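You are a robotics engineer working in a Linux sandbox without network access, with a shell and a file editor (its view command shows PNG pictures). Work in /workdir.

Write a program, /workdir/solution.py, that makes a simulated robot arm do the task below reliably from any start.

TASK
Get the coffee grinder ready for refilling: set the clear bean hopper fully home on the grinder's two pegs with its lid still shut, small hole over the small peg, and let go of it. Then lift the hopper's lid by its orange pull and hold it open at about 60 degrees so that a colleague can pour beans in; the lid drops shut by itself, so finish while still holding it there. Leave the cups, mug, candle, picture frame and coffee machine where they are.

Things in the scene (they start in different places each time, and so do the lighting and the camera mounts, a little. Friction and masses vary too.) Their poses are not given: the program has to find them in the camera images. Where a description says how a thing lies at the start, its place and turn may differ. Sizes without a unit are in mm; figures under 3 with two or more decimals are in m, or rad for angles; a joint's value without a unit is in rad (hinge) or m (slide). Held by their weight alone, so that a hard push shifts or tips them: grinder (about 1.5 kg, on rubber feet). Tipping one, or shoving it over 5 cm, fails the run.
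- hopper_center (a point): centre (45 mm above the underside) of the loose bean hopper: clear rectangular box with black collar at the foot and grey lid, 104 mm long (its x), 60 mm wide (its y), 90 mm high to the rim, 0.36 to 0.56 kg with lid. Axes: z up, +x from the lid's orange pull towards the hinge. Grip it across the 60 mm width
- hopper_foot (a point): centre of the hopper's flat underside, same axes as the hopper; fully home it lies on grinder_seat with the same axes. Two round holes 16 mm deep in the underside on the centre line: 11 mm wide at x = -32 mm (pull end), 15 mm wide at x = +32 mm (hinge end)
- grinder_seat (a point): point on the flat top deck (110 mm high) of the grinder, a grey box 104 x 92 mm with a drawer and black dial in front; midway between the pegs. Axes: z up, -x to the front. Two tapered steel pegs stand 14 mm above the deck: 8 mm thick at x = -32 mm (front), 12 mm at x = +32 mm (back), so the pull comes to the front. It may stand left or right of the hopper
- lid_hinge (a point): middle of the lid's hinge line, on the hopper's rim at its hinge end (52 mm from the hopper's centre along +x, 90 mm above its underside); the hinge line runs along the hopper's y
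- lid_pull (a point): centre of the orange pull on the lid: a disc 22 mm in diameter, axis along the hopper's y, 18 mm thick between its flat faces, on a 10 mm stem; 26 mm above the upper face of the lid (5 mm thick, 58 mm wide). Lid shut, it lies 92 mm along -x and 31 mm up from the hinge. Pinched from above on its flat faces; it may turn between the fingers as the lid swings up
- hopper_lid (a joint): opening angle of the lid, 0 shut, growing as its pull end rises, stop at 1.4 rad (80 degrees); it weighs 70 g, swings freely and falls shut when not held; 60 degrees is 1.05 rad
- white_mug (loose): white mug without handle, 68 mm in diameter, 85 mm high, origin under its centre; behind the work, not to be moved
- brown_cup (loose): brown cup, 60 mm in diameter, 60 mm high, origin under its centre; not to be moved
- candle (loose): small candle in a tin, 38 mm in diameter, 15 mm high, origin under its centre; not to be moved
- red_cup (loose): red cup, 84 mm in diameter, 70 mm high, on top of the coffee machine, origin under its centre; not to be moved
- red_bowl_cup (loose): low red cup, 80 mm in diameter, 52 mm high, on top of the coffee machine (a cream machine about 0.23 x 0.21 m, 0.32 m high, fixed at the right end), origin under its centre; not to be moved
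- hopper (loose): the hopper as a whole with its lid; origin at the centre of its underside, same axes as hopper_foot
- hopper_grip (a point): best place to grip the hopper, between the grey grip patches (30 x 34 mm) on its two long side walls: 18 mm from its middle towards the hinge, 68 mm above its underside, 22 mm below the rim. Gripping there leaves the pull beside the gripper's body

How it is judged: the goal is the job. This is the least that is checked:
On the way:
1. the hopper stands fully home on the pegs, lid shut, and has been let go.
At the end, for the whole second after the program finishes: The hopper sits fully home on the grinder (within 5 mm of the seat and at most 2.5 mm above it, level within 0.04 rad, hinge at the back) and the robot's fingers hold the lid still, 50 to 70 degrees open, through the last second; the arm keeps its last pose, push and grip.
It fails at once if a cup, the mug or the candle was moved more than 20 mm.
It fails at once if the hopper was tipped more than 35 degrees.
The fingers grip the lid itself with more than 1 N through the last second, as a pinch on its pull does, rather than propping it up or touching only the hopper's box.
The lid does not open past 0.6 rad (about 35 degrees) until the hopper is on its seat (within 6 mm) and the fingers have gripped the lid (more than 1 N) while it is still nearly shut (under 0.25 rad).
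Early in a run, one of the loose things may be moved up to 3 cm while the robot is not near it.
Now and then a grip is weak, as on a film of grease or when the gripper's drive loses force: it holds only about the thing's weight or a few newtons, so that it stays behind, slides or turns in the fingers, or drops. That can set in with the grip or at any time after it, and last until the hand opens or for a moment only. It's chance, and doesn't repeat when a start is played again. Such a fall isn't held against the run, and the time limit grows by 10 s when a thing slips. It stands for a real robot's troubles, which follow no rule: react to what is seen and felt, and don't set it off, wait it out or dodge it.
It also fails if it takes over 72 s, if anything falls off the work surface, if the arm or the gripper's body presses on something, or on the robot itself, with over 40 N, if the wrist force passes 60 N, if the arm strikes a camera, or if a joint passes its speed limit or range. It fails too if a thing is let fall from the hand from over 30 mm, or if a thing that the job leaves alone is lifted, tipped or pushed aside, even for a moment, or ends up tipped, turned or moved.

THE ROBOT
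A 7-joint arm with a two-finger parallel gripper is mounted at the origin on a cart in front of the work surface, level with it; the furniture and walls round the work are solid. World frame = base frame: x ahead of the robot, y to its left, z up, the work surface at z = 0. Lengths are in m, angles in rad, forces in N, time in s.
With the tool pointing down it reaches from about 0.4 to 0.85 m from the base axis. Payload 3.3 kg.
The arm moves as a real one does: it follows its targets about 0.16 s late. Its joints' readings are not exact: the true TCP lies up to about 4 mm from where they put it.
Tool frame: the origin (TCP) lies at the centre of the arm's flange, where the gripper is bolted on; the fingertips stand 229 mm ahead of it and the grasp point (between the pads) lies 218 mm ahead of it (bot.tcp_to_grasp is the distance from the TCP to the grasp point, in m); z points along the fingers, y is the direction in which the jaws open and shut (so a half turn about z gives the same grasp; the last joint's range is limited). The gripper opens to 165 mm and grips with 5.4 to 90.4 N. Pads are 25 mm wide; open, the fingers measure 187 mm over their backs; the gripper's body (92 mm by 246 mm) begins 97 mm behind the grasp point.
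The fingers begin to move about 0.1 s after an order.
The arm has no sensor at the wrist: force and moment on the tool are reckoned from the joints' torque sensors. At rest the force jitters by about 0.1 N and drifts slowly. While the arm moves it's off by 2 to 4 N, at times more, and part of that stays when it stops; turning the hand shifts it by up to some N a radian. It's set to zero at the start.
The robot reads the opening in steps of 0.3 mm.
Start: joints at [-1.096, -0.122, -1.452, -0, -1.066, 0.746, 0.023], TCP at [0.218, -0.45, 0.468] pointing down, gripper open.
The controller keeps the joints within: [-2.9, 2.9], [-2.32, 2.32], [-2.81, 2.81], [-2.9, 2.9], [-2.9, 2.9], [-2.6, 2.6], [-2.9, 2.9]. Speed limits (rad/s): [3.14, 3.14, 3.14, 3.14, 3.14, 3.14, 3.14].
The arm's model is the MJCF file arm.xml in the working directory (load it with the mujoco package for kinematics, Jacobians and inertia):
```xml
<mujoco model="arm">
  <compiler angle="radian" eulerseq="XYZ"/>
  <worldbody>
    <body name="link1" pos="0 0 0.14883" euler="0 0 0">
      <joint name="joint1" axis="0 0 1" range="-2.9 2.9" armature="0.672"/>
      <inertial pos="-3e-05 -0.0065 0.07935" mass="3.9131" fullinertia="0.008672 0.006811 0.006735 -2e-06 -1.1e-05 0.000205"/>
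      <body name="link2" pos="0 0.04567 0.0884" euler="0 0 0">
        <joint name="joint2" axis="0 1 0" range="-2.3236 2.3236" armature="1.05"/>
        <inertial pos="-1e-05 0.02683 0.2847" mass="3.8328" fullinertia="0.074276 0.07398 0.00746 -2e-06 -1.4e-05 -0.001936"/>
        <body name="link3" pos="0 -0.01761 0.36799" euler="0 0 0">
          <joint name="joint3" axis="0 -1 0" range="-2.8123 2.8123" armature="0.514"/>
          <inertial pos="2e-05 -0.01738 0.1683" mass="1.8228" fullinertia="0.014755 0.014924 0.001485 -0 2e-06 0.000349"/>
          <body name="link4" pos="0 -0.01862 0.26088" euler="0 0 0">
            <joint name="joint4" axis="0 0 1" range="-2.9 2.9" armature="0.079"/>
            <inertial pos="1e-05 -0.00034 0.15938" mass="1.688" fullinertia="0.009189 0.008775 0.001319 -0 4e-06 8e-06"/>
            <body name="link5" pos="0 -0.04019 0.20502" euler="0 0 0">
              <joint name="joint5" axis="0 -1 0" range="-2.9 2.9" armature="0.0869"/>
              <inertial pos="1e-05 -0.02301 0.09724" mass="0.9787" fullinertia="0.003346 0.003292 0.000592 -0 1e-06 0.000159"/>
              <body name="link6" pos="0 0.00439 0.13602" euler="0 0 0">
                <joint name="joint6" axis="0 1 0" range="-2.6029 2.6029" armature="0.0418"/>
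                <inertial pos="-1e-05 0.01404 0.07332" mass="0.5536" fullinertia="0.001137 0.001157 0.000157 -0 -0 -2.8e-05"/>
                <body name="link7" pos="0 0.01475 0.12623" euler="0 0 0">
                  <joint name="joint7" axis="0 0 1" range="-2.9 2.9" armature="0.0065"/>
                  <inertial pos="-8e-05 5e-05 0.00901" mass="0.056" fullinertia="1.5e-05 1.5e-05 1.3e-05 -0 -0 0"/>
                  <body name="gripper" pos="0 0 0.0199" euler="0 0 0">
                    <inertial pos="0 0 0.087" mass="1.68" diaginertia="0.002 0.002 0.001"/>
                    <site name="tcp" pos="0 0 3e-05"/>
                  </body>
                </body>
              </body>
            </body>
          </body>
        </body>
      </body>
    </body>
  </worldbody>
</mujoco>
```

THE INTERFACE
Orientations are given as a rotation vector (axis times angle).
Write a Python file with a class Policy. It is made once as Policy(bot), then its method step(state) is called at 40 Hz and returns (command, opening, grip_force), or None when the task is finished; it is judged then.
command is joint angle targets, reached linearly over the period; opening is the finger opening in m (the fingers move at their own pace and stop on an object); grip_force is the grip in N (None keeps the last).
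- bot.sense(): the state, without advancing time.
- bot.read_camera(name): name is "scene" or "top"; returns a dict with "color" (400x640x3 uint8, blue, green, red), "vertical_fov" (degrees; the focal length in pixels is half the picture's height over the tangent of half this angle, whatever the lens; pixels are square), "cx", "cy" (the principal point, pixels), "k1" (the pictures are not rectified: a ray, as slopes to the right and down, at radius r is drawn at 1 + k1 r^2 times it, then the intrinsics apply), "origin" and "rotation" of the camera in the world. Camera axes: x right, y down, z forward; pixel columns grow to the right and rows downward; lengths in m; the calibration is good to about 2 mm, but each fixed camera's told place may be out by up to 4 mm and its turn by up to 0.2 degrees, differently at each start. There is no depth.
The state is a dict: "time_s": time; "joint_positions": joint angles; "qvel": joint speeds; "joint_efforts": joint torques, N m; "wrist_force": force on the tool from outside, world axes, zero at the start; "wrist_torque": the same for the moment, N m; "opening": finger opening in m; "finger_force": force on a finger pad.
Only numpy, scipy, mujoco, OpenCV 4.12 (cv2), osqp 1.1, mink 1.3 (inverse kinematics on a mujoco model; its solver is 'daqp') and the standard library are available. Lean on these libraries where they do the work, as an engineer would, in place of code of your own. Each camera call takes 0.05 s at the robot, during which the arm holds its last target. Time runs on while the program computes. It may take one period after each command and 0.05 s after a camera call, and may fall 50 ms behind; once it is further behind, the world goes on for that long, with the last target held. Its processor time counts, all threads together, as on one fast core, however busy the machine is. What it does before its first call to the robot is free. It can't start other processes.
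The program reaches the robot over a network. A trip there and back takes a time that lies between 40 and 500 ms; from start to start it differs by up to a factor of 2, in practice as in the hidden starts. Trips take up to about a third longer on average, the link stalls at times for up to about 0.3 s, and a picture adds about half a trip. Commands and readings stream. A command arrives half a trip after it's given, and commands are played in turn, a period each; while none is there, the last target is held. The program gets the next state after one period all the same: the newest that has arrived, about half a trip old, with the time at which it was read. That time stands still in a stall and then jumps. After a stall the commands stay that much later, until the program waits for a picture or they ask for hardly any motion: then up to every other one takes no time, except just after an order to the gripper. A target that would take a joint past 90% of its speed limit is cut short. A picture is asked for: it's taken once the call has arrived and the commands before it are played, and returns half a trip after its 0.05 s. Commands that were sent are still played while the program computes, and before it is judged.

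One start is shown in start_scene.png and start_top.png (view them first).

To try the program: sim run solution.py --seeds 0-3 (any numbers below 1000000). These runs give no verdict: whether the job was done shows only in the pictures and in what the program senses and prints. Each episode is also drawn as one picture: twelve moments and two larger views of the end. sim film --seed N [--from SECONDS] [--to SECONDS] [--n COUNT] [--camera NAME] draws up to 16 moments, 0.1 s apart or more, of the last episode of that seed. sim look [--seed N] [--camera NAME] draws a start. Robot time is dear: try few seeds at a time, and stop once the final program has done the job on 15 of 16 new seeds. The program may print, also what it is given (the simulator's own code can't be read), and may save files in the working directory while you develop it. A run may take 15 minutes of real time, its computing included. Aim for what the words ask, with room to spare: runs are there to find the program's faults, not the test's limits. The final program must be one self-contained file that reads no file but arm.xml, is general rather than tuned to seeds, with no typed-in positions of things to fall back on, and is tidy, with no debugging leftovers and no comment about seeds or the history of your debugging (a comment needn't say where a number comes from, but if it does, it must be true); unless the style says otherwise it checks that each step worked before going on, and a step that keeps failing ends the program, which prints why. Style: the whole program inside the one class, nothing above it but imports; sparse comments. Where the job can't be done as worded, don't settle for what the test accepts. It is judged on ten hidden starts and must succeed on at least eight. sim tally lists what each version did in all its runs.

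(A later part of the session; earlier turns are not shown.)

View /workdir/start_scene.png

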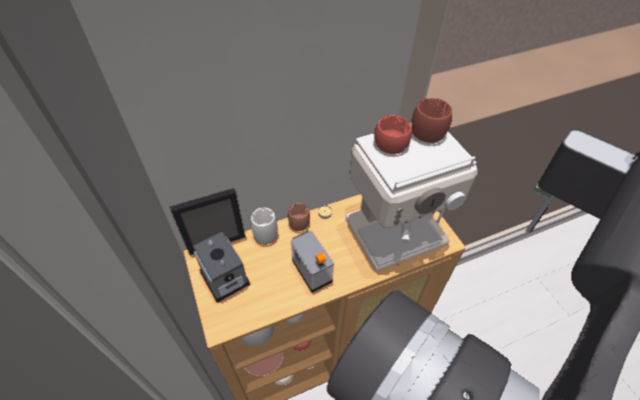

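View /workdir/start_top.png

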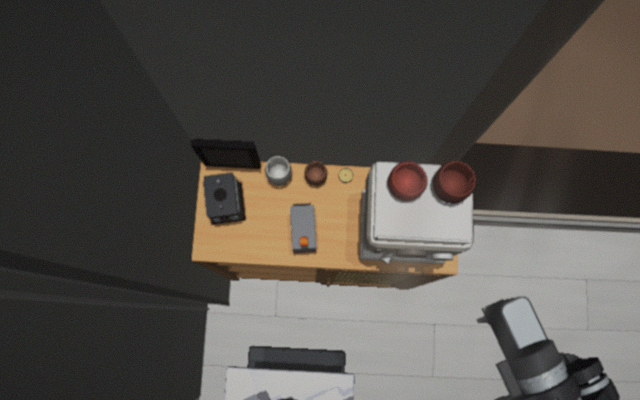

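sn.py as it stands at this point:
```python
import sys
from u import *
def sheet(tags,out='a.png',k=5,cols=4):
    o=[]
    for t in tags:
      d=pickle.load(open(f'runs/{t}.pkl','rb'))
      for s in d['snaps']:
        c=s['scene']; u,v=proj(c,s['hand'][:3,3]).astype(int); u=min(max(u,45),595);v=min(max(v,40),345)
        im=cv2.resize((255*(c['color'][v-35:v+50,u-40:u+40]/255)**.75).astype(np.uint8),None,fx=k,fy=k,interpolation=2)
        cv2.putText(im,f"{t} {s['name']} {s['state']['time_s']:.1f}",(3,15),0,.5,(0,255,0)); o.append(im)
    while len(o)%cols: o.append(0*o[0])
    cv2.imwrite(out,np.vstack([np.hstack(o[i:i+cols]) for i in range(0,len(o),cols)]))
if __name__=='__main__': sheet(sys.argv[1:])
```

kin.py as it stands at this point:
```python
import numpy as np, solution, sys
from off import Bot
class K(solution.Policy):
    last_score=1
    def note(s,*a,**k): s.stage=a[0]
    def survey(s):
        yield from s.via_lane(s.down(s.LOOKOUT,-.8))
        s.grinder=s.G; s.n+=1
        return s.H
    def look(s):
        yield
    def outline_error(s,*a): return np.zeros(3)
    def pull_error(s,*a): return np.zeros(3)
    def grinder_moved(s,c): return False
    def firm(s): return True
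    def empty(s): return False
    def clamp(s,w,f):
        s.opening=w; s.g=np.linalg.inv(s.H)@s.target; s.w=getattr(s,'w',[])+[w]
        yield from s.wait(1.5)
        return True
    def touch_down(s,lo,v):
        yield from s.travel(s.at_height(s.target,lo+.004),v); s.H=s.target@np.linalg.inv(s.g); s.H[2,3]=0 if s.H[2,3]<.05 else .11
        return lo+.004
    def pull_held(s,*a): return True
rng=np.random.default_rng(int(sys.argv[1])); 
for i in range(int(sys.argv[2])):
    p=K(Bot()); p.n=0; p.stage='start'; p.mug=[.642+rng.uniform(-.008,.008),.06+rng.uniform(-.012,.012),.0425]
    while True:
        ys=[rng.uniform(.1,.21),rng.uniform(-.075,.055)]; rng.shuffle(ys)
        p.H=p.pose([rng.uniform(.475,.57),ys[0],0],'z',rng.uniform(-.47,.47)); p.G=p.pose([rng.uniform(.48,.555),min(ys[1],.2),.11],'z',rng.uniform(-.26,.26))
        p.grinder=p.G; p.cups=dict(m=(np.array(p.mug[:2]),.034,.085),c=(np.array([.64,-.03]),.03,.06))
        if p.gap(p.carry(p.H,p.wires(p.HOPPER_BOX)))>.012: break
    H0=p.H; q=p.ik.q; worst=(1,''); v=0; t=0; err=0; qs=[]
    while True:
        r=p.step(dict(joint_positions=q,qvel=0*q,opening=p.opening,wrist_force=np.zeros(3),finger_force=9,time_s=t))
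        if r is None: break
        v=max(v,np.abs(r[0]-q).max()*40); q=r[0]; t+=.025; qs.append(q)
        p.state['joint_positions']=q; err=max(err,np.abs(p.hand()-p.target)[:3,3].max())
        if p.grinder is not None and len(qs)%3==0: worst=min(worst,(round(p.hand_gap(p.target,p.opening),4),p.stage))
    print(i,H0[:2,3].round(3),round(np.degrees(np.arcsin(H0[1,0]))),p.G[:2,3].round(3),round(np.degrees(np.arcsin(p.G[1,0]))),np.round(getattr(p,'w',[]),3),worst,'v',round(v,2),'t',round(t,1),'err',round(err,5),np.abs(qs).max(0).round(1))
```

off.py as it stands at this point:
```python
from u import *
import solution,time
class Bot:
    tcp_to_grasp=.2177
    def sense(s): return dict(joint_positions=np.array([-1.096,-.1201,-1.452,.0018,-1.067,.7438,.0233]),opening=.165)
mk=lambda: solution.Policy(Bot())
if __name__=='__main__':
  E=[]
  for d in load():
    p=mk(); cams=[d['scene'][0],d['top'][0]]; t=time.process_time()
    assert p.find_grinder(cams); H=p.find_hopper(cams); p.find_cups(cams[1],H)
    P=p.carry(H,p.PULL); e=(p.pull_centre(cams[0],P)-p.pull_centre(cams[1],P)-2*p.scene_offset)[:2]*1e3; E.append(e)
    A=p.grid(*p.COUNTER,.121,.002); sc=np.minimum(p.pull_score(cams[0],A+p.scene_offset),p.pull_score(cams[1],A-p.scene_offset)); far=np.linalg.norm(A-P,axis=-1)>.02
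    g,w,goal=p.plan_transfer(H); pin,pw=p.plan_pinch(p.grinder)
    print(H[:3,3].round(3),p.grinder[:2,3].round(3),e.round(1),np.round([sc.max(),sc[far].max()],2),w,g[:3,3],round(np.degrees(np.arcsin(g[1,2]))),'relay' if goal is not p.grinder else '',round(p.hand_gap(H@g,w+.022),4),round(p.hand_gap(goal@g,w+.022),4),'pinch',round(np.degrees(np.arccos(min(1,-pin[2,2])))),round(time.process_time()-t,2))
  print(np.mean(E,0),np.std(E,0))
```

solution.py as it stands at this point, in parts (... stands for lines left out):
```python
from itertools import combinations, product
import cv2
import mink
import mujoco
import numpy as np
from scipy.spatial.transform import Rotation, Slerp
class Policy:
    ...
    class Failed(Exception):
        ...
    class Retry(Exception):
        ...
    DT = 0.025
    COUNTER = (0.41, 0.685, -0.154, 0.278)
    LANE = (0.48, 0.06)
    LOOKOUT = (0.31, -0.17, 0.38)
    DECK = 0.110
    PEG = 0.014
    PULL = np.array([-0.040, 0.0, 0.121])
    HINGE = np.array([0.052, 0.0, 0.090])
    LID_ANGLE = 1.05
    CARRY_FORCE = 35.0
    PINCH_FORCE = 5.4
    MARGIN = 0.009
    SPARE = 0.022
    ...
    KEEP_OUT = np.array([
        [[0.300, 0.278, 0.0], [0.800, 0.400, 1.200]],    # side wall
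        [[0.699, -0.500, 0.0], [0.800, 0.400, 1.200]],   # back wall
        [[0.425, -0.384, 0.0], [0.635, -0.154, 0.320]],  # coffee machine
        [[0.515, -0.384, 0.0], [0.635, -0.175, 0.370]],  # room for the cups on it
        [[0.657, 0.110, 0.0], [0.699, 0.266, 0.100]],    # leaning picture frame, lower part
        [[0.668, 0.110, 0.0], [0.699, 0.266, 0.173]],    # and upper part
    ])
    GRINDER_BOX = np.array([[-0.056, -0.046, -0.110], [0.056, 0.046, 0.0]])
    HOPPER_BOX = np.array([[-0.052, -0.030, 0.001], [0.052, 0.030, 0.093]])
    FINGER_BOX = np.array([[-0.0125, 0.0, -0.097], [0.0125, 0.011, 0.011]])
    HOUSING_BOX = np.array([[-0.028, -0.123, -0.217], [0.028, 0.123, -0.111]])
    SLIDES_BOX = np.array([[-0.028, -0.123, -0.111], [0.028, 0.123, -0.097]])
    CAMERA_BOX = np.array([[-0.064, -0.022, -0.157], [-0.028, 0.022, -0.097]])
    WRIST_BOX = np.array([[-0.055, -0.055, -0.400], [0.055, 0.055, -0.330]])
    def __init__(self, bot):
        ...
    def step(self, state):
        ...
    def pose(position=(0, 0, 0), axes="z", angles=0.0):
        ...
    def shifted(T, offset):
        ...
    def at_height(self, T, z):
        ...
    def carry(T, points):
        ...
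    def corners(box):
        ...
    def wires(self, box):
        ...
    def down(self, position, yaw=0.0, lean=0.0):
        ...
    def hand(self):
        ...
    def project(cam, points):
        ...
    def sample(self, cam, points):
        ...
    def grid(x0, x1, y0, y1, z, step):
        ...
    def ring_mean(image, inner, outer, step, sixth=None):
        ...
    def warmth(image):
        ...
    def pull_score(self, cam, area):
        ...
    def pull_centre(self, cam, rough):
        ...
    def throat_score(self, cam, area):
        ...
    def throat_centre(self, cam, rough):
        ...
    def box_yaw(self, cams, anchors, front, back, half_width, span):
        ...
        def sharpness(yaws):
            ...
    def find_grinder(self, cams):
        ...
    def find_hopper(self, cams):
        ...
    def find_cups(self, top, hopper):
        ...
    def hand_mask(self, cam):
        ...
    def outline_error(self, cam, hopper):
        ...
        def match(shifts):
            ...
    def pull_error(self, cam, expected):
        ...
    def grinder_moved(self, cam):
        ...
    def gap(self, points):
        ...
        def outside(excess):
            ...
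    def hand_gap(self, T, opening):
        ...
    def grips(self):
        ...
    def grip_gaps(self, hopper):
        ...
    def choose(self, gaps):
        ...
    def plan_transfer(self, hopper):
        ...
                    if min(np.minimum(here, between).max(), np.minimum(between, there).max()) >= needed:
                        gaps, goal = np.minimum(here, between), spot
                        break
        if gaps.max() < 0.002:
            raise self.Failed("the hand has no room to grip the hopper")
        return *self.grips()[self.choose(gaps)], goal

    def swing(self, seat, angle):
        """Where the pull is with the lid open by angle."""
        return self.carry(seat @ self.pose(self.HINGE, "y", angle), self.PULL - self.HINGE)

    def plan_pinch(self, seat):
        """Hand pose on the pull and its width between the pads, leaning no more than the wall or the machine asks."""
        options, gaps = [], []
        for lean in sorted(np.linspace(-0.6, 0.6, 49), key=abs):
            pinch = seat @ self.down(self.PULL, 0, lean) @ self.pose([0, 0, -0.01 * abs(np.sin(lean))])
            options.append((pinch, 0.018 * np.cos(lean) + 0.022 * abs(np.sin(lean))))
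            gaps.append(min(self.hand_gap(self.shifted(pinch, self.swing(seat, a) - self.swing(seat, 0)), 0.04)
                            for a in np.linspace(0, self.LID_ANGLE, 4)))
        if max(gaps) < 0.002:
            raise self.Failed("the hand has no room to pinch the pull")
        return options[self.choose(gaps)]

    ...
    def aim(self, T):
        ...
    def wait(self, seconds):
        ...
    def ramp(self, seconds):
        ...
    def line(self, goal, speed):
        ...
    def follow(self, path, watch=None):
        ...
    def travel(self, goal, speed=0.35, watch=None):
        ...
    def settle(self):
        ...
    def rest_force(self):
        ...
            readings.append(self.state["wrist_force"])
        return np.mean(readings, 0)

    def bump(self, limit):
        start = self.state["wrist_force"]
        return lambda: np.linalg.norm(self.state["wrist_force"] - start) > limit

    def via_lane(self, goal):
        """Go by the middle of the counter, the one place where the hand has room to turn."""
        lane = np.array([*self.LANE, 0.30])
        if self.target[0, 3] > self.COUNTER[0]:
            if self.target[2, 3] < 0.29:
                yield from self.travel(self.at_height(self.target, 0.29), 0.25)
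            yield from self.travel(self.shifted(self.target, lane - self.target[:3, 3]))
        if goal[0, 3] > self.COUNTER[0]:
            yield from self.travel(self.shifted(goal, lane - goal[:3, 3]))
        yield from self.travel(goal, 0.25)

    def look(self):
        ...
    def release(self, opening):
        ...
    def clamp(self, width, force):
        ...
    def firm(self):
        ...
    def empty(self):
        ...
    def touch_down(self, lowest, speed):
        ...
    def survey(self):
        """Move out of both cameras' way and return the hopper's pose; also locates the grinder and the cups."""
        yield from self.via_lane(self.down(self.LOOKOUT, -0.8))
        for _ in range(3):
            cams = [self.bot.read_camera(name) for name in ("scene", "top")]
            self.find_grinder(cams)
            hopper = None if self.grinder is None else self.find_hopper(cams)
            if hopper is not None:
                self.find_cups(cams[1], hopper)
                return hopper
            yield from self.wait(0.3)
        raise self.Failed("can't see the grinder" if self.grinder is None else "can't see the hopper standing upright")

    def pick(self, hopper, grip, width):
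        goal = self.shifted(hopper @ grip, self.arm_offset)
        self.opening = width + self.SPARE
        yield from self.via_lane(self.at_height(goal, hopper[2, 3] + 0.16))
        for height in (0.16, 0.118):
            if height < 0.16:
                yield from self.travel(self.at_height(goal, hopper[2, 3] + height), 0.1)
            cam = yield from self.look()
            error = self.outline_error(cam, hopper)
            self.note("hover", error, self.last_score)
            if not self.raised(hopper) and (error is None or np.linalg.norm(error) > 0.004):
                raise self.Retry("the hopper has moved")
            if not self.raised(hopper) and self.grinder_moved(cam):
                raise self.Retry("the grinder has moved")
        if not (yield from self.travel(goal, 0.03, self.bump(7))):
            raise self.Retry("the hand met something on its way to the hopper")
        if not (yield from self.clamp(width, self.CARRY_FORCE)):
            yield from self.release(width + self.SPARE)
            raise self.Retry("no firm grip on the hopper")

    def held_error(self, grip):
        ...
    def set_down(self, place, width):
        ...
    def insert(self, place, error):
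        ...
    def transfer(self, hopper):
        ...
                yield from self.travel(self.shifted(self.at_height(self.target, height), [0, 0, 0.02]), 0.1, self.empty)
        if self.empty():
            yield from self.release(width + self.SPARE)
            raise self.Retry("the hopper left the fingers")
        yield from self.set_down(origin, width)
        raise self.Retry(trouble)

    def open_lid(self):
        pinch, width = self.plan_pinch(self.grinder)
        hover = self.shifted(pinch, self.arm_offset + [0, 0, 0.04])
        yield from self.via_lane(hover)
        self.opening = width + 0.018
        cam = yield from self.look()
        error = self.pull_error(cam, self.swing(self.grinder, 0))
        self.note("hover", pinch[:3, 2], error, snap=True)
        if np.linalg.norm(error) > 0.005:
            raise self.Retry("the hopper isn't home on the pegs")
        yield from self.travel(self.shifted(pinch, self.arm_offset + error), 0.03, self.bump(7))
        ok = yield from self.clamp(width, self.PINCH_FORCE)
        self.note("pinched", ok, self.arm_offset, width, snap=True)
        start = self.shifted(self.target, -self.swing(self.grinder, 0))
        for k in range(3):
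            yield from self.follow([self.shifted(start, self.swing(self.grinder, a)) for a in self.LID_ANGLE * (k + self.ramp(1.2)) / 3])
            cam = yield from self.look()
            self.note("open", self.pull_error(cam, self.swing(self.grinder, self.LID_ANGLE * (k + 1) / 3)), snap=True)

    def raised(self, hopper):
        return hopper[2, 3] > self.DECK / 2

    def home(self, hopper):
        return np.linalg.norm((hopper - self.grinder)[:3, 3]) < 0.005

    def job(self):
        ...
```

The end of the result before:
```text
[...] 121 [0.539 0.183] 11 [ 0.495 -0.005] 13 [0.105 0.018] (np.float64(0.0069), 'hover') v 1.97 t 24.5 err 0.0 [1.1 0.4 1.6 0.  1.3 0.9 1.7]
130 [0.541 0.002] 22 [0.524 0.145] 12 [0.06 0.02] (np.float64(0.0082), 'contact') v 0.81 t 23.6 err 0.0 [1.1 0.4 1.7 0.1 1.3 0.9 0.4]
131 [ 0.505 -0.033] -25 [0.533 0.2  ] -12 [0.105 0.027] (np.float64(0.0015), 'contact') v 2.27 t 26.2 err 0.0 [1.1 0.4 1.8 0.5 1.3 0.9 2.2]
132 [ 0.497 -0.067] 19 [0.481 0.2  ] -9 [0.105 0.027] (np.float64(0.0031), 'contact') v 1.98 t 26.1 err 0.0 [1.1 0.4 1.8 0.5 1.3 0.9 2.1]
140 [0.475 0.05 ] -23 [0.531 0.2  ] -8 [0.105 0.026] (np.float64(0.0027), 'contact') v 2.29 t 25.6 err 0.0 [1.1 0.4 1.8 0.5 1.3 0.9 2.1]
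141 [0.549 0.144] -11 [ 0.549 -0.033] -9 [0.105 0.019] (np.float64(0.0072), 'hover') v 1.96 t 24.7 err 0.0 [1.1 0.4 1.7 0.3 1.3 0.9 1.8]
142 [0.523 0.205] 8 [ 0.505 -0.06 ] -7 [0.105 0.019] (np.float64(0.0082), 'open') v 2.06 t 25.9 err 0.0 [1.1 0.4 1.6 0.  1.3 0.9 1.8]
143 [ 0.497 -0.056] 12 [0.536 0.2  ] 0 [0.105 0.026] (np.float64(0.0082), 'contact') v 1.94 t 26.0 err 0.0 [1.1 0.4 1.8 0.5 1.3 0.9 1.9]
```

```bash
cd /workdir; sed -i "s/worst=min(worst,(round(p.hand_gap(p.target,p.opening),4),p.stage))/worst=min(worst,(round(float(p.hand_gap(p.target,p.opening)),4),p.stage,p.target[:3,3].round(3).tolist(),p.target[:3,1].round(2).tolist(),round(p.opening,3)))/" kin.py; python kin.py 0 135 | grep "(0.00[0-4]" | cut -c 1-170
```

```text
8 [ 0.498 -0.002] 21 [0.497 0.2  ] -11 [0.105 0.027] (0.0019, 'contact', [0.457, 0.205, 0.275], [0.17, 0.85, 0.5], 0.127) v 1.99 t 25.6 err 0.0 [1.1 0.4 1.8 0.5 1.3 0.9 2
31 [0.498 0.167] 4 [ 0.51  -0.065] 15 [0.105 0.022] (0.0034, 'contact', [0.471, -0.075, 0.273], [-0.25, 0.94, -0.22], 0.127) v 2.18 t 25.7 err 0.0 [1.1 0.4 1.7 0.2 1.3 0.
63 [0.476 0.198] -11 [ 0.51  -0.065] 14 [0.105 0.022] (0.0038, 'contact', [0.471, -0.074, 0.273], [-0.24, 0.95, -0.22], 0.127) v 2.35 t 26.1 err 0.0 [1.1 0.4 1.7 0.2 1.3 
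65 [0.481 0.205] -25 [ 0.53  -0.071] -8 [0.105 0.105 0.022] (0.0026, 'pinched', [0.501, -0.066, 0.255], [0.14, 0.97, -0.17], np.float64(0.022)) v 2.29 t 39.1 err 0.0 [1.1
108 [0.526 0.167] 6 [ 0.486 -0.073] 4 [0.105 0.019] (0.0031, 'contact', [0.446, -0.075, 0.271], [-0.07, 1.0, -0.02], 0.127) v 2.12 t 25.8 err 0.0 [1.1 0.4 1.6 0.  1.3 0.9
131 [ 0.505 -0.033] -25 [0.533 0.2  ] -12 [0.105 0.027] (0.0015, 'contact', [0.493, 0.205, 0.275], [0.18, 0.85, 0.5], 0.127) v 2.27 t 26.2 err 0.0 [1.1 0.4 1.8 0.5 1.3 0.
132 [ 0.497 -0.067] 19 [0.481 0.2  ] -9 [0.105 0.027] (0.0031, 'contact', [0.441, 0.204, 0.275], [0.14, 0.85, 0.5], 0.127) v 1.98 t 26.1 err 0.0 [1.1 0.4 1.8 0.5 1.3 0.9
```

```bash
cd /workdir; python - <<'E'
s=open('solution.py').read()
s=s.replace("def via_lane(self, goal):","def via_lane(self, goal, opening):")
s=s.replace('''            yield from self.travel(self.shifted(self.target, lane - self.target[:3, 3]))
''','''            yield from self.travel(self.shifted(self.target, lane - self.target[:3, 3]))
        self.opening = opening
''')
s=s.replace("self.via_lane(self.down(self.LOOKOUT, -0.8))","self.via_lane(self.down(self.LOOKOUT, -0.8), 0.1)")
s=s.replace('''        self.opening = width + self.SPARE
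        yield from self.via_lane(self.at_height(goal, hopper[2, 3] + 0.16))''','''        yield from self.via_lane(self.at_height(goal, hopper[2, 3] + 0.16), width + self.SPARE)''')
s=s.replace('''self.via_lane(hover)
        self.opening = width + 0.018''','''self.via_lane(hover, width + 0.018)''')
a=s.index("        options, gaps = [], []"); b=s.index("        if max(gaps) < 0.002:\n            raise self.Failed(\"the hand has no room to pinch")
s=s[:a]+'''        options, gaps = [], []
        arc = [self.swing(seat, a) - self.swing(seat, 0) for a in np.linspace(0, self.LID_ANGLE, 8)]
        for lean in sorted(np.linspace(-0.6, 0.6, 41), key=abs):
            pinch = seat @ self.down(self.PULL, 0, lean) @ self.pose([0, 0, -0.01 * abs(np.sin(lean))])
            options.append((pinch, 0.018 * np.cos(lean) + 0.022 * abs(np.sin(lean))))
            gaps.append(min(self.hand_gap(self.shifted(pinch, offset), 0.045) for offset in arc))
            if gaps[-1] >= self.MARGIN:
                break
'''+s[b:]
open('solution.py','w').write(s)
E
sed -i 's/s.via_lane(s.down(s.LOOKOUT,-.8))/s.via_lane(s.down(s.LOOKOUT,-.8),.1)/' kin.py; python kin.py 0 135 | grep "(0.00[0-4]\|Giv" | cut -c 1-170; cat solution.py devtail.py > dev.py; sim run dev.py --seeds 0; python sn.py 518_160
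```

View /workdir/a.png

```text
seed 0: ran (43.47 s, 0.38 s of it while the program computed)
  peaks (forces smoothed over 0.04 s; joint_speed as a share of its limit): {'wrist_N': 15.1, 'joint_speed': 0.59}
  printed:
    1.6 plan [0.5029 0.0266 0.    ] [0.5178 0.1595 0.11  ] [-0.0005  0.      0.066 ] [ 0. -0. -1.] 0.105 [0.5178 0.1595 0.11  ] | F [-2.9  1.7 -0.6] w 0.1001 ff 0.0
    4.8 hover [0.0082 0.0133 0.    ] 0.5925 | F [ 0.5  0.  -1.7] w 0.1271 ff 0.0
    Trying again: the hopper has moved
    7.8 plan [0.5124 0.0397 0.    ] [0.5179 0.1595 0.11  ] [-0.0005  0.      0.066 ] [ 0. -0. -1.] 0.105 [0.5179 0.1595 0.11  ] | F [-1.4  0.9 -1. ] w 0.1001 ff 0.0
    11.2 hover [-0.001   0.0007  0.    ] 0.5915 | F [-0.1  1.  -0.7] w 0.1271 ff 0.0
    12.3 hover [-0.0011  0.0007  0.    ] 0.6325 | F [ 0.   1.  -0.9] w 0.1271 ff 0.0
    16.1 touch 0.1104 0.7708 | F [ 0.3 -0.1 -1. ] w 0.1094 ff 0.3
    17.3 picked [ 0.0027  0.0006 -0.    ] | F [-0.4  0.1 -1.7] w 0.1054 ff 34.9
    19.3 held [0.0004 0.0004 0.    ] 0.5889 | F [ 1.6 -0.5 -5.4] w 0.1054 ff 34.9
    21.0 held [0.0022 0.0007 0.    ] 0.4984 | F [ 2.9 -0.8 -4.8] w 0.1054 ff 34.9
    25.2 contact 0.0002 | F [ 0.8 -1.   4.4] w 0.1054 ff 35.0
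    31.5 hover [ 0.0652  0.2586 -0.9638] [ 0.0003 -0.001  -0.    ] | F [-3.1 -0.6 -0.4] w 0.0412 ff 0.0
    35.0 touch 0.0255 0.968 | F [-4.2  1.4  1. ] w 0.0245 ff 0.5
    36.5 pinched True [0.0029 0.0016 0.0003] 0.0232 | F [-4.4  0.   0.4] w 0.022 ff 5.4
    38.3 open [-0.0012 -0.0018  0.    ] | F [-4.8 -1.3 -0.9] w 0.022 ff 5.4
    40.1 open [-0.0011 -0.0013  0.    ] | F [-5.2  1.1  0.1] w 0.022 ff 5.4
    41.8 open [-0.0015 -0.001   0.    ] | F [-5.8  1.9  0.9] w 0.022 ff 5.4
    tag 518_159
seed 0 drawn, picture: /workdir/pics/film_33_0.png
1 run
```

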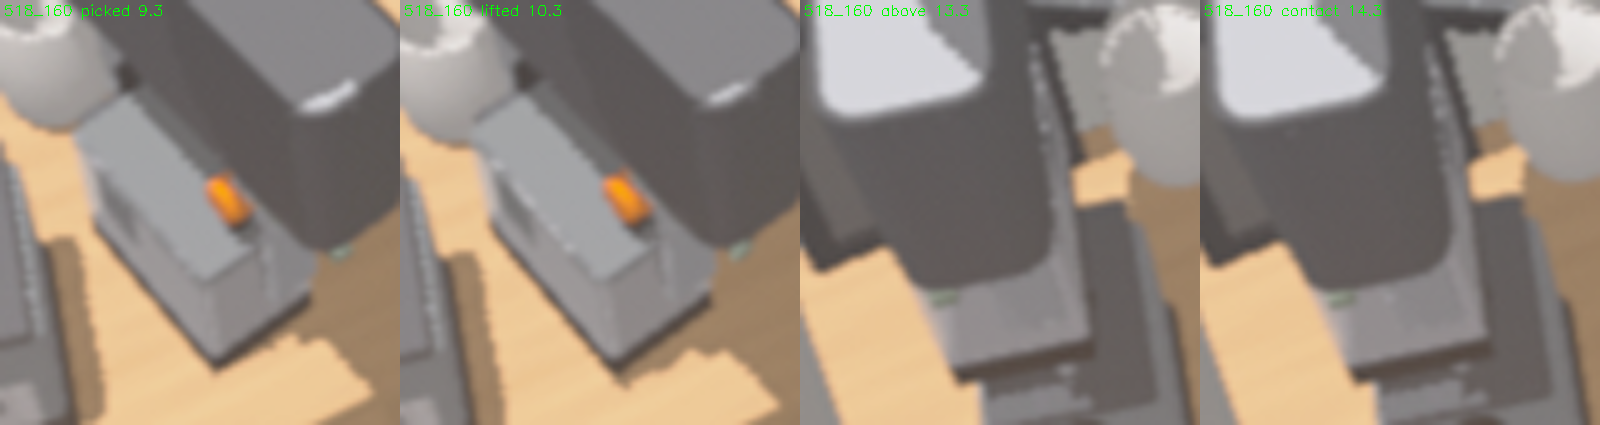

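```bash
cd /workdir; rm runs/518_160.pkl; python sn.py 518_159
```

View /workdir/a.png

View /workdir/pics/film_33_0.png

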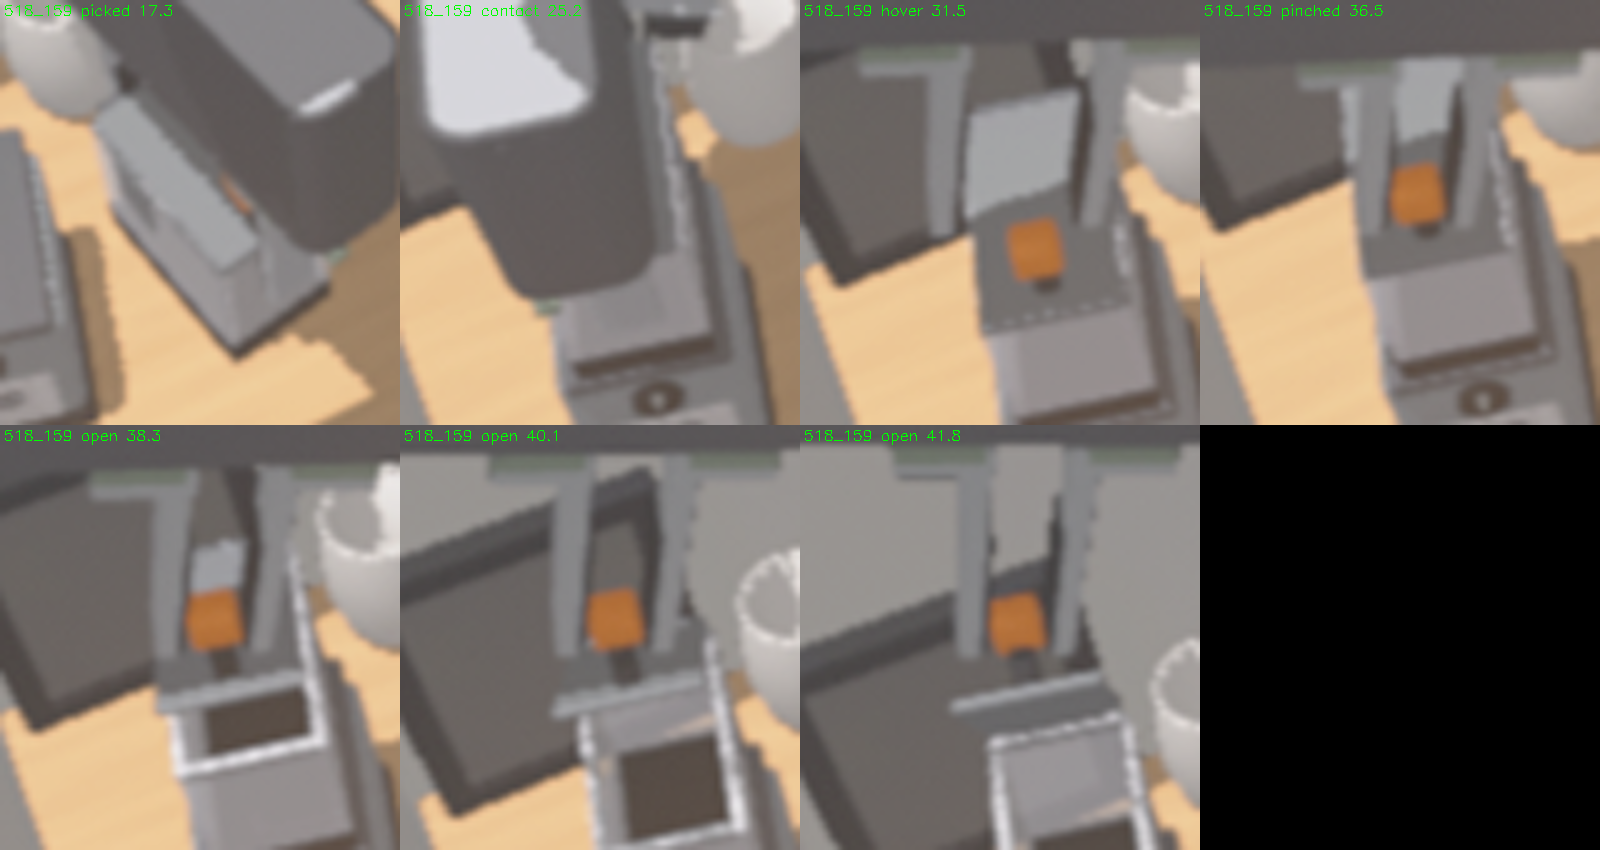

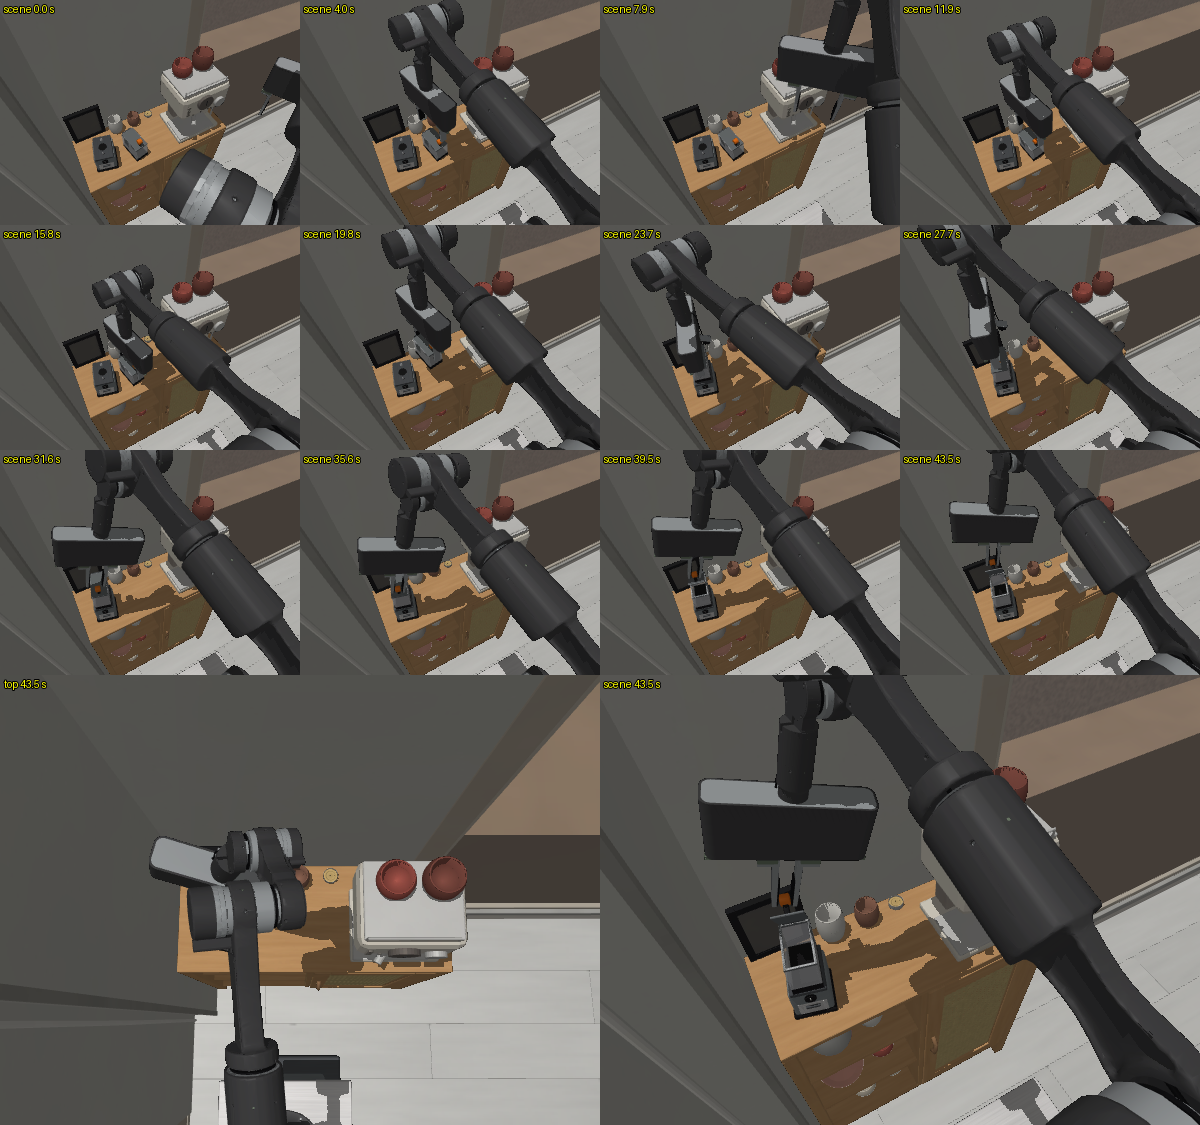

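```bash
cd /workdir; cat > seat.py <<'E'
from off import *
import sys
p=mk(); rows=[]
for t in sys.argv[1:]:
    d=pickle.load(open(f'runs/{t}.pkl','rb')); G=p.shifted(d['grinder'],d['off']); g=p.grid(-.03,.11,-.05,.05,0,.0004)
    P=p.carry(G,np.stack([0*g[...,0]-.052,g[...,1],g[...,0]],-1))[::-1,::-1]
    S=[s for s in d['snaps'] if s['name'] in('hover','pinched','open','end')]; r=[]; out=[]
    for s in S[-5:]:
        im=p.sample(s['scene'],P); L=np.log(im.mean(-1)+20); gz=cv2.GaussianBlur(L,(0,0),2); gz=gz[:-4]-gz[4:]
        def top(c0,c1):
            pr=gz[205:255,c0:c1].mean(1); w=np.maximum(pr-.6*pr.max(),0); return 110-.4*(207+np.average(np.arange(50),weights=w+1e-9))
        a,b=top(70,115),top(135,180); out.append(f"{s['name']} z{(a+b)/2:.1f} roll{(a-b)/26:.3f}")
        im=(255*(np.clip(im,0,255)/255)**.7).astype(np.uint8).copy()
        for y in (50,200): cv2.line(im,(y,0),(y,350),(0,255,0))
        for z in (50,232,275): cv2.line(im,(0,z),(40,z),(0,255,0))
        r.append(im)
    print(t,' | '.join(out))
    while len(r)<5: r.append(np.zeros((351,251,3),np.uint8))
    rows.append(np.hstack(r))
cv2.imwrite('b.png',np.vstack(rows))
E
python seat.py 518_159
```

View /workdir/b.png

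```text
518_159 hover z17.2 roll0.008 | pinched z17.3 roll0.014 | open z16.9 roll-0.032 | open z16.9 roll-0.027 | open z17.5 roll-0.025
```

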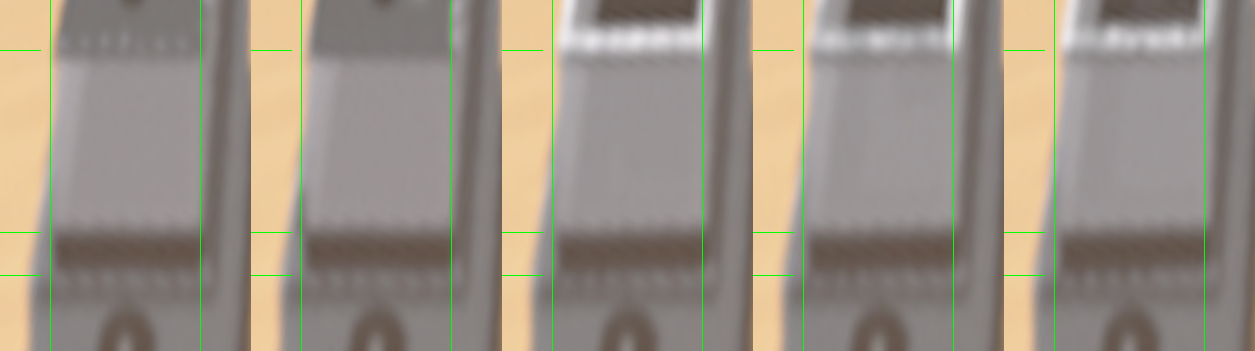

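```bash
cd /workdir; python - <<'E'
s=open('solution.py').read()
a=s.index("    def open_lid"); b=s.index("    def raised")
s=s[:a]+'''    def lid_held(self):
        """The pull is seen where it should be and not creeping, the grip is firm and the hopper is still home."""
        errors = []
        for _ in range(2):
            cam = yield from self.look()
            errors.append(self.pull_error(cam, self.swing(self.LID_ANGLE)))
            if np.linalg.norm(errors[-1]) > 0.007:
                self.note("open", errors[-1], snap=True)
                return False
            yield from self.wait(0.4)
        seat = self.outline_error(cam, self.grinder)
        self.note("end", *errors, seat, self.last_score, snap=True)
        seated = seat is None or np.linalg.norm(seat) < 0.005
        return seated and self.firm() and np.linalg.norm(errors[1] - errors[0]) < 0.001

    def open_lid(self):
        pinch, width = self.plan_pinch()
        hover = self.shifted(pinch, self.arm_offset + [0, 0, 0.04])
        yield from self.via_lane(hover, width + 0.018)
        for _ in range(4):
            error = self.pull_error((yield from self.look()), self.swing(0))
            self.note("hover", pinch[:3, 2], error, snap=True)
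            if np.linalg.norm(error) > 0.005:
                raise self.Retry("the hopper isn't home on the pegs")
            reached = yield from self.travel(self.shifted(pinch, self.arm_offset + error), 0.03, self.bump(7))
            if reached and (yield from self.clamp(width, self.PINCH_FORCE)):
                self.note("pinched", self.arm_offset, width, snap=True)
                # The hand keeps its attitude, so the pull turns between the lightly closed pads.
                arc = [self.shifted(self.target, self.swing(a) - self.swing(0)) for a in self.LID_ANGLE * self.ramp(2.8)]
                if (yield from self.follow(arc, self.empty)):
                    if (yield from self.lid_held()):
                        return
                    yield from self.follow(arc[::-1], self.empty)
            print("Trying again: no steady hold on the pull")
            yield from self.release(width + 0.018)
            yield from self.travel(self.at_height(self.target, max(self.target[2, 3], hover[2, 3])), 0.1)
            yield from self.travel(hover, 0.15)
        raise self.Failed("can't get a steady hold on the pull")

'''+s[b:]
s=s.replace("def swing(self, seat, angle)","def swing(self, angle)").replace("self.carry(seat @ self.pose(self.HINGE","self.carry(self.grinder @ self.pose(self.HINGE").replace("def plan_pinch(self, seat)","def plan_pinch(self)").replace("self.swing(seat, ","self.swing(").replace("pinch = seat @","pinch = self.grinder @")
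s=s.replace("(error is None or np.linalg.norm(error) > 0.004)","error is not None and np.linalg.norm(error) > 0.004")
open('solution.py','w').write(s)
E
sed -i 's/p.plan_pinch(p.grinder)/p.plan_pinch()/' off.py; cat solution.py devtail.py > dev.py; sim run dev.py --seeds 1-3 | cut -c 1-200;  sim run dev.py --seeds 20-21 | cut -c 1-200; ls runs
```

```text
seed 1: ran (40.53 s, 0.3 s of it while the program computed)
  peaks (forces smoothed over 0.04 s; joint_speed as a share of its limit): {'wrist_N': 11.83, 'joint_speed': 0.72}
  printed:
    1.6 plan [0.5592 0.1907 0.    ] [0.4827 0.0357 0.11  ] [-0.0005  0.      0.082 ] [ 0. -0. -1.] 0.105 [0.4827 0.0357 0.11  ] | F [2.4 3.1 0.4] w 0.1001 ff 0.0
    5.0 hover [-0.0077 -0.0176  0.    ] 0.5908 | F [-1.6 -0.   0.1] w 0.1271 ff 0.0
    Trying again: the hopper has moved
    8.3 plan [0.5503 0.1719 0.    ] [0.4826 0.0357 0.11  ] [-0.0005  0.      0.082 ] [ 0. -0. -1.] 0.105 [0.4826 0.0357 0.11  ] | F [-0.4 -0.2  1.5] w 0.1001 ff 0.0
    11.5 hover [0.0009 0.001  0.    ] 0.6722 | F [-0.7 -1.  -0.2] w 0.1271 ff 0.0
    12.7 hover [0.0009 0.0009 0.    ] 0.7166 | F [-1.8  1.6  2.7] w 0.1271 ff 0.0
    16.1 touch 0.1095 0.7426 | F [-0.9  0.8 -0.7] w 0.1085 ff 0.7
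    17.3 picked [ 0.0022 -0.0003  0.    ] | F [-3.3  0.3  0.9] w 0.1054 ff 35.0
    19.3 held [ 0.0004 -0.0003  0.    ] 0.761 | F [-0.7 -1.9 -4.1] w 0.1054 ff 35.0
    21.4 held [0.0009 0.     0.    ] 0.622 | F [-0.1 -1.2 -2.9] w 0.1054 ff 35.0
    25.2 contact -0.0002 | F [-0.2  1.4  6.4] w 0.1054 ff 35.0
    30.3 hover [ 0.  0. -1.] [-0.0025  0.0001 -0.    ] | F [1.6 4.9 0.2] w 0.036 ff 0.0
    33.7 touch 0.0212 -0.7433 | F [0.4 3.7 0.8] w 0.0202 ff 0.5
    34.8 pinched [ 0.0026 -0.0019  0.    ] 0.018 | F [0.3 4.1 0.3] w 0.018 ff 5.4
    39.0 end [-0.0043 -0.0051  0.    ] [-0.0041 -0.0051  0.    ] [-0.0015  0.0009  0.    ] 0.5085 | F [0.8 5.9 0.2] w 0.018 ff 5.4
    tag 483_36
seed 2: ran (41.26 s, 0.38 s of it while the program computed)
  peaks (forces smoothed over 0.04 s; joint_speed as a share of its limit): {'wrist_N': 14.68, 'joint_speed': 0.71}
  printed:
    1.6 plan [ 0.5127 -0.0642  0.    ] [0.5162 0.1311 0.11  ] [-0.0005  0.      0.066 ] [ 0. -0. -1.] 0.105 [0.5162 0.1311 0.11  ] | F [ 0.3 -0.5  0.4] w 0.1001 ff 0.0
    5.0 hover [0.0013 0.0003 0.    ] 0.6284 | F [ 1.  -0.5  1.7] w 0.1271 ff 0.0
    Trying again: the grinder has moved
    8.1 plan [ 0.5127 -0.0641  0.    ] [0.5257 0.1582 0.11  ] [-0.0005  0.      0.066 ] [ 0. -0. -1.] 0.105 [0.5257 0.1582 0.11  ] | F [-1.1 -0.8  1. ] w 0.1001 ff 0.0
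    11.5 hover [0.0011 0.0002 0.    ] 0.6266 | F [-0.3 -1.7  0.9] w 0.1271 ff 0.0
    12.7 hover [0.0011 0.0002 0.    ] 0.6477 | F [-0.4 -2.5 -0.3] w 0.1271 ff 0.0
    16.4 touch 0.111 0.8319 | F [ 0.7 -0.3 -0.9] w 0.11 ff 0.4
    17.6 picked [ 0.0029 -0.0007 -0.    ] | F [-0.8 -1.  -2. ] w 0.1054 ff 34.9
    19.6 held [ 0.0011 -0.0005  0.    ] 0.6273 | F [-0.7 -0.4 -5.8] w 0.1054 ff 34.9
    21.7 held [ 0.0022 -0.0006  0.    ] 0.6276 | F [ 0.1 -1.5 -4.8] w 0.1054 ff 34.9
    25.9 contact 0.0003 | F [-1.  -2.5  4.5] w 0.1054 ff 34.9
    31.6 hover [ 0.0486  0.2327 -0.9713] [-0.0018 -0.0009 -0.    ] | F [ 0.6 -0.5 -0.5] w 0.0406 ff 0.0
    35.4 touch 0.023 0.0388 | F [-0.7 -0.6  0.3] w 0.022 ff 3.1
    35.5 pinched [ 0.0029 -0.0007 -0.    ] 0.0227 | F [-2.5 -1.3  3.6] w 0.0208 ff 35.1
    39.8 end [-0.0035 -0.0009  0.    ] [-0.0032 -0.0009  0.    ] [0.0002 0.0002 0.    ] 0.5697 | F [-1.5 -0.7  0.6] w 0.0217 ff 5.4
    tag 526_158
seed 3: ran (38.97 s, 0.31 s of it while the program computed)
  peaks (forces smoothed over 0.04 s; joint_speed as a share of its limit): {'wrist_N': 14.66, 'joint_speed': 0.32}
  printed:
    1.6 plan [0.5244 0.1417 0.    ] [ 0.4801 -0.0098  0.11  ] [0.008 0.    0.068] [ 0.  0. -1.] 0.06 [ 0.4801 -0.0098  0.11  ] | F [-1.3 -0.4 -1.4] w 0.1001 ff 0.0
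    4.8 hover [-0.0195 -0.0002  0.    ] 0.5028 | F [-3.5 -0.7 -0.6] w 0.0822 ff 0.0
    Trying again: the hopper has moved
    7.9 plan [0.5044 0.1422 0.    ] [ 0.4802 -0.0099  0.11  ] [0.008 0.    0.068] [ 0.  0. -1.] 0.06 [ 0.4802 -0.0099  0.11  ] | F [-1.2 -3.3 -1.9] w 0.1001 ff 0.0
    11.2 hover [ 0.0011 -0.0008  0.    ] 0.5374 | F [-0.7 -1.1 -2.1] w 0.0822 ff 0.0
    12.3 hover [ 0.0011 -0.0006  0.    ] 0.5295 | F [-0.5 -0.8 -2.6] w 0.0822 ff 0.0
    15.9 touch 0.068 1.6166 | F [-2.8  2.1 -3.1] w 0.067 ff 0.8
    17.5 picked [0.0004 0.004  0.    ] | F [-2.6 -0.4 -2.2] w 0.0598 ff 34.9
    19.5 held [ 0.0006 -0.0002  0.    ] 0.6597 | F [-1.8 -1.7 -6.4] w 0.0598 ff 34.9
    21.2 held [0.0009 0.0016 0.    ] 0.5509 | F [-0.4 -0.2 -7.6] w 0.0598 ff 34.9
    25.2 contact 0.0001 | F [-2.1  1.2  2.3] w 0.0598 ff 34.9
    29.0 hover [ 0.  0. -1.] [-0.0007 -0.0005 -0.    ] | F [-0.5 -0.4 -2.6] w 0.036 ff 0.0
    32.4 touch 0.0208 -0.7903 | F [-1.2 -1.5 -0.7] w 0.0198 ff 0.6
    33.3 pinched [0.0005 0.0025 0.    ] 0.018 | F [-0.9  0.4 -0.5] w 0.018 ff 5.4
    37.5 end [-0.0034 -0.0041  0.    ] [-0.0032 -0.0043  0.    ] [-0.001  -0.0005  0.    ] 0.4704 | F [-2.7  1.  -1.1] w 0.018 ff 5.4
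    tag 480_-10
seed 1 drawn, picture: /workdir/pics/film_36_1.png
seed 2 drawn, picture: /workdir/pics/film_36_2.png
seed 3 drawn, picture: /workdir/pics/film_36_3.png
3 run
seed 20: ran (42.87 s, 0.29 s of it while the program computed)
  peaks (forces smoothed over 0.04 s; joint_speed as a share of its limit): {'wrist_N': 15.35, 'joint_speed': 0.58}
  printed:
    1.6 plan [0.4973 0.2054 0.    ] [ 0.4868 -0.0609  0.11  ] [-0.0005  0.      0.066 ] [ 0.      0.0998 -0.995 ] 0.105 [ 0.4868 -0.0609  0.11  ] | F [-1.4  2.3  0.7] w 0.1001 ff 0.0
    5.0 hover [-0.0176 -0.0092  0.    ] 0.5728 | F [ 0.8 -0.2  1.1] w 0.1271 ff 0.0
    Trying again: the hopper has moved
    8.2 plan [0.4784 0.1956 0.    ] [ 0.4865 -0.0605  0.11  ] [-0.0005  0.      0.066 ] [ 0. -0. -1.] 0.105 [ 0.4865 -0.0605  0.11  ] | F [-2.4 -0.3  1.5] w 0.1001 ff 0.0
    11.5 hover [0.0009 0.0007 0.    ] 0.5881 | F [-1.3 -0.5  1.8] w 0.1271 ff 0.0
    12.7 hover [0.0009 0.0007 0.    ] 0.6184 | F [-1.6  1.  -0.2] w 0.1271 ff 0.0
    16.3 touch 0.1129 0.6256 | F [1.1 1.7 1. ] w 0.1119 ff 0.3
    17.5 picked [0.0039 0.0009 0.    ] | F [-0.7  0.8  0.4] w 0.1054 ff 35.0
    19.5 held [0.0014 0.0005 0.    ] 0.7596 | F [ 1.9  2.7 -4.2] w 0.1054 ff 34.9
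    21.7 held [0.0012 0.0012 0.    ] 0.613 | F [-0.7  1.5 -4.9] w 0.1054 ff 34.9
    26.1 contact 0.0002 | F [ 0.3 -0.3  3.5] w 0.1054 ff 35.0
    32.6 hover [-2.000e-04 -3.000e-02 -9.996e-01] [-0.0012 -0.0006  0.    ] | F [-3.  -2.2  0.3] w 0.0366 ff 0.0
    36.0 touch 0.0249 1.2115 | F [-2.2 -1.5  0.8] w 0.0239 ff 0.4
    37.2 pinched [ 0.0039  0.004  -0.0001] 0.0187 | F [-2.5 -3.   0. ] w 0.0183 ff 5.4
    41.4 end [-0.0027 -0.005   0.    ] [-0.0025 -0.0051  0.    ] [-0.0008 -0.0008  0.    ] 0.5115 | F [-3.1  1.6  0.9] w 0.0186 ff 5.4
    tag 486_-60
seed 21: ran (43.78 s, 0.53 s of it while the program computed)
  peaks (forces smoothed over 0.04 s; joint_speed as a share of its limit): {'wrist_N': 13.94, 'joint_speed': 0.71}
  printed:
    1.6 plan [0.5386 0.0373 0.    ] [0.5117 0.1954 0.11  ] [-0.0005  0.      0.066 ] [ 0. -0. -1.] 0.105 [0.5117 0.1954 0.11  ] | F [3.4 3.5 0.5] w 0.1001 ff 0.0
    5.0 hover [-0.      0.0013  0.    ] 0.6271 | F [1.8 0.8 1.1] w 0.1271 ff 0.0
    6.2 hover [0.     0.0012 0.    ] 0.6341 | F [ 0.1 -1.2  0.7] w 0.1271 ff 0.0
    Trying again: the grinder has moved
    9.4 plan [0.5386 0.0371 0.    ] [0.533  0.1944 0.11  ] [-0.0005  0.      0.066 ] [ 0. -0. -1.] 0.105 [0.533  0.1944 0.11  ] | F [ 0.8 -0.   0.9] w 0.1001 ff 0.0
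    13.0 hover [0.0002 0.0013 0.    ] 0.6192 | F [1.3 1.2 0.3] w 0.1271 ff 0.0
    14.2 hover [0.0003 0.0012 0.    ] 0.6365 | F [ 3.5 -0.5  1.4] w 0.1271 ff 0.0
    18.2 touch 0.1089 -0.8383 | F [1.3 0.2 0.8] w 0.1079 ff 0.2
    19.4 picked [-0.0019  0.0003  0.    ] | F [ 2.3 -0.7  0.4] w 0.1054 ff 34.9
    21.4 held [0.0004 0.0012 0.    ] 0.6675 | F [ 2.3  0.8 -4.5] w 0.1054 ff 34.9
    23.2 held [0.0003 0.0003 0.    ] 0.612 | F [ 1.1 -0.2 -5. ] w 0.1054 ff 34.9
    27.1 contact 0.0003 | F [-0.  -0.3  5. ] w 0.1054 ff 34.9
    33.6 hover [ 0.1033  0.4771 -0.8727] [ 0.0004 -0.001  -0.    ] | F [0.5 3.6 1.3] w 0.0443 ff 0.0
    37.8 touch 0.0261 -0.2433 | F [-1.1  1.8  2.5] w 0.0251 ff 4.2
    37.9 pinched [-0.0019  0.0003  0.    ] 0.0264 | F [-0.9  1.9  3.5] w 0.0245 ff 5.3
    42.2 end [-0.001  -0.0001  0.    ] [-0.001  -0.0001  0.    ] [0.0012 0.001  0.    ] 0.5938 | F [-0.   2.1  4.4] w 0.0248 ff 5.4
    tag 533_194
seed 20 drawn, picture: /workdir/pics/film_38_20.png
seed 21 drawn, picture: /workdir/pics/film_38_21.png
2 run
480_-10.pkl
483_36.pkl
486_-60.pkl
518_159.pkl
526_158.pkl
533_194.pkl
```

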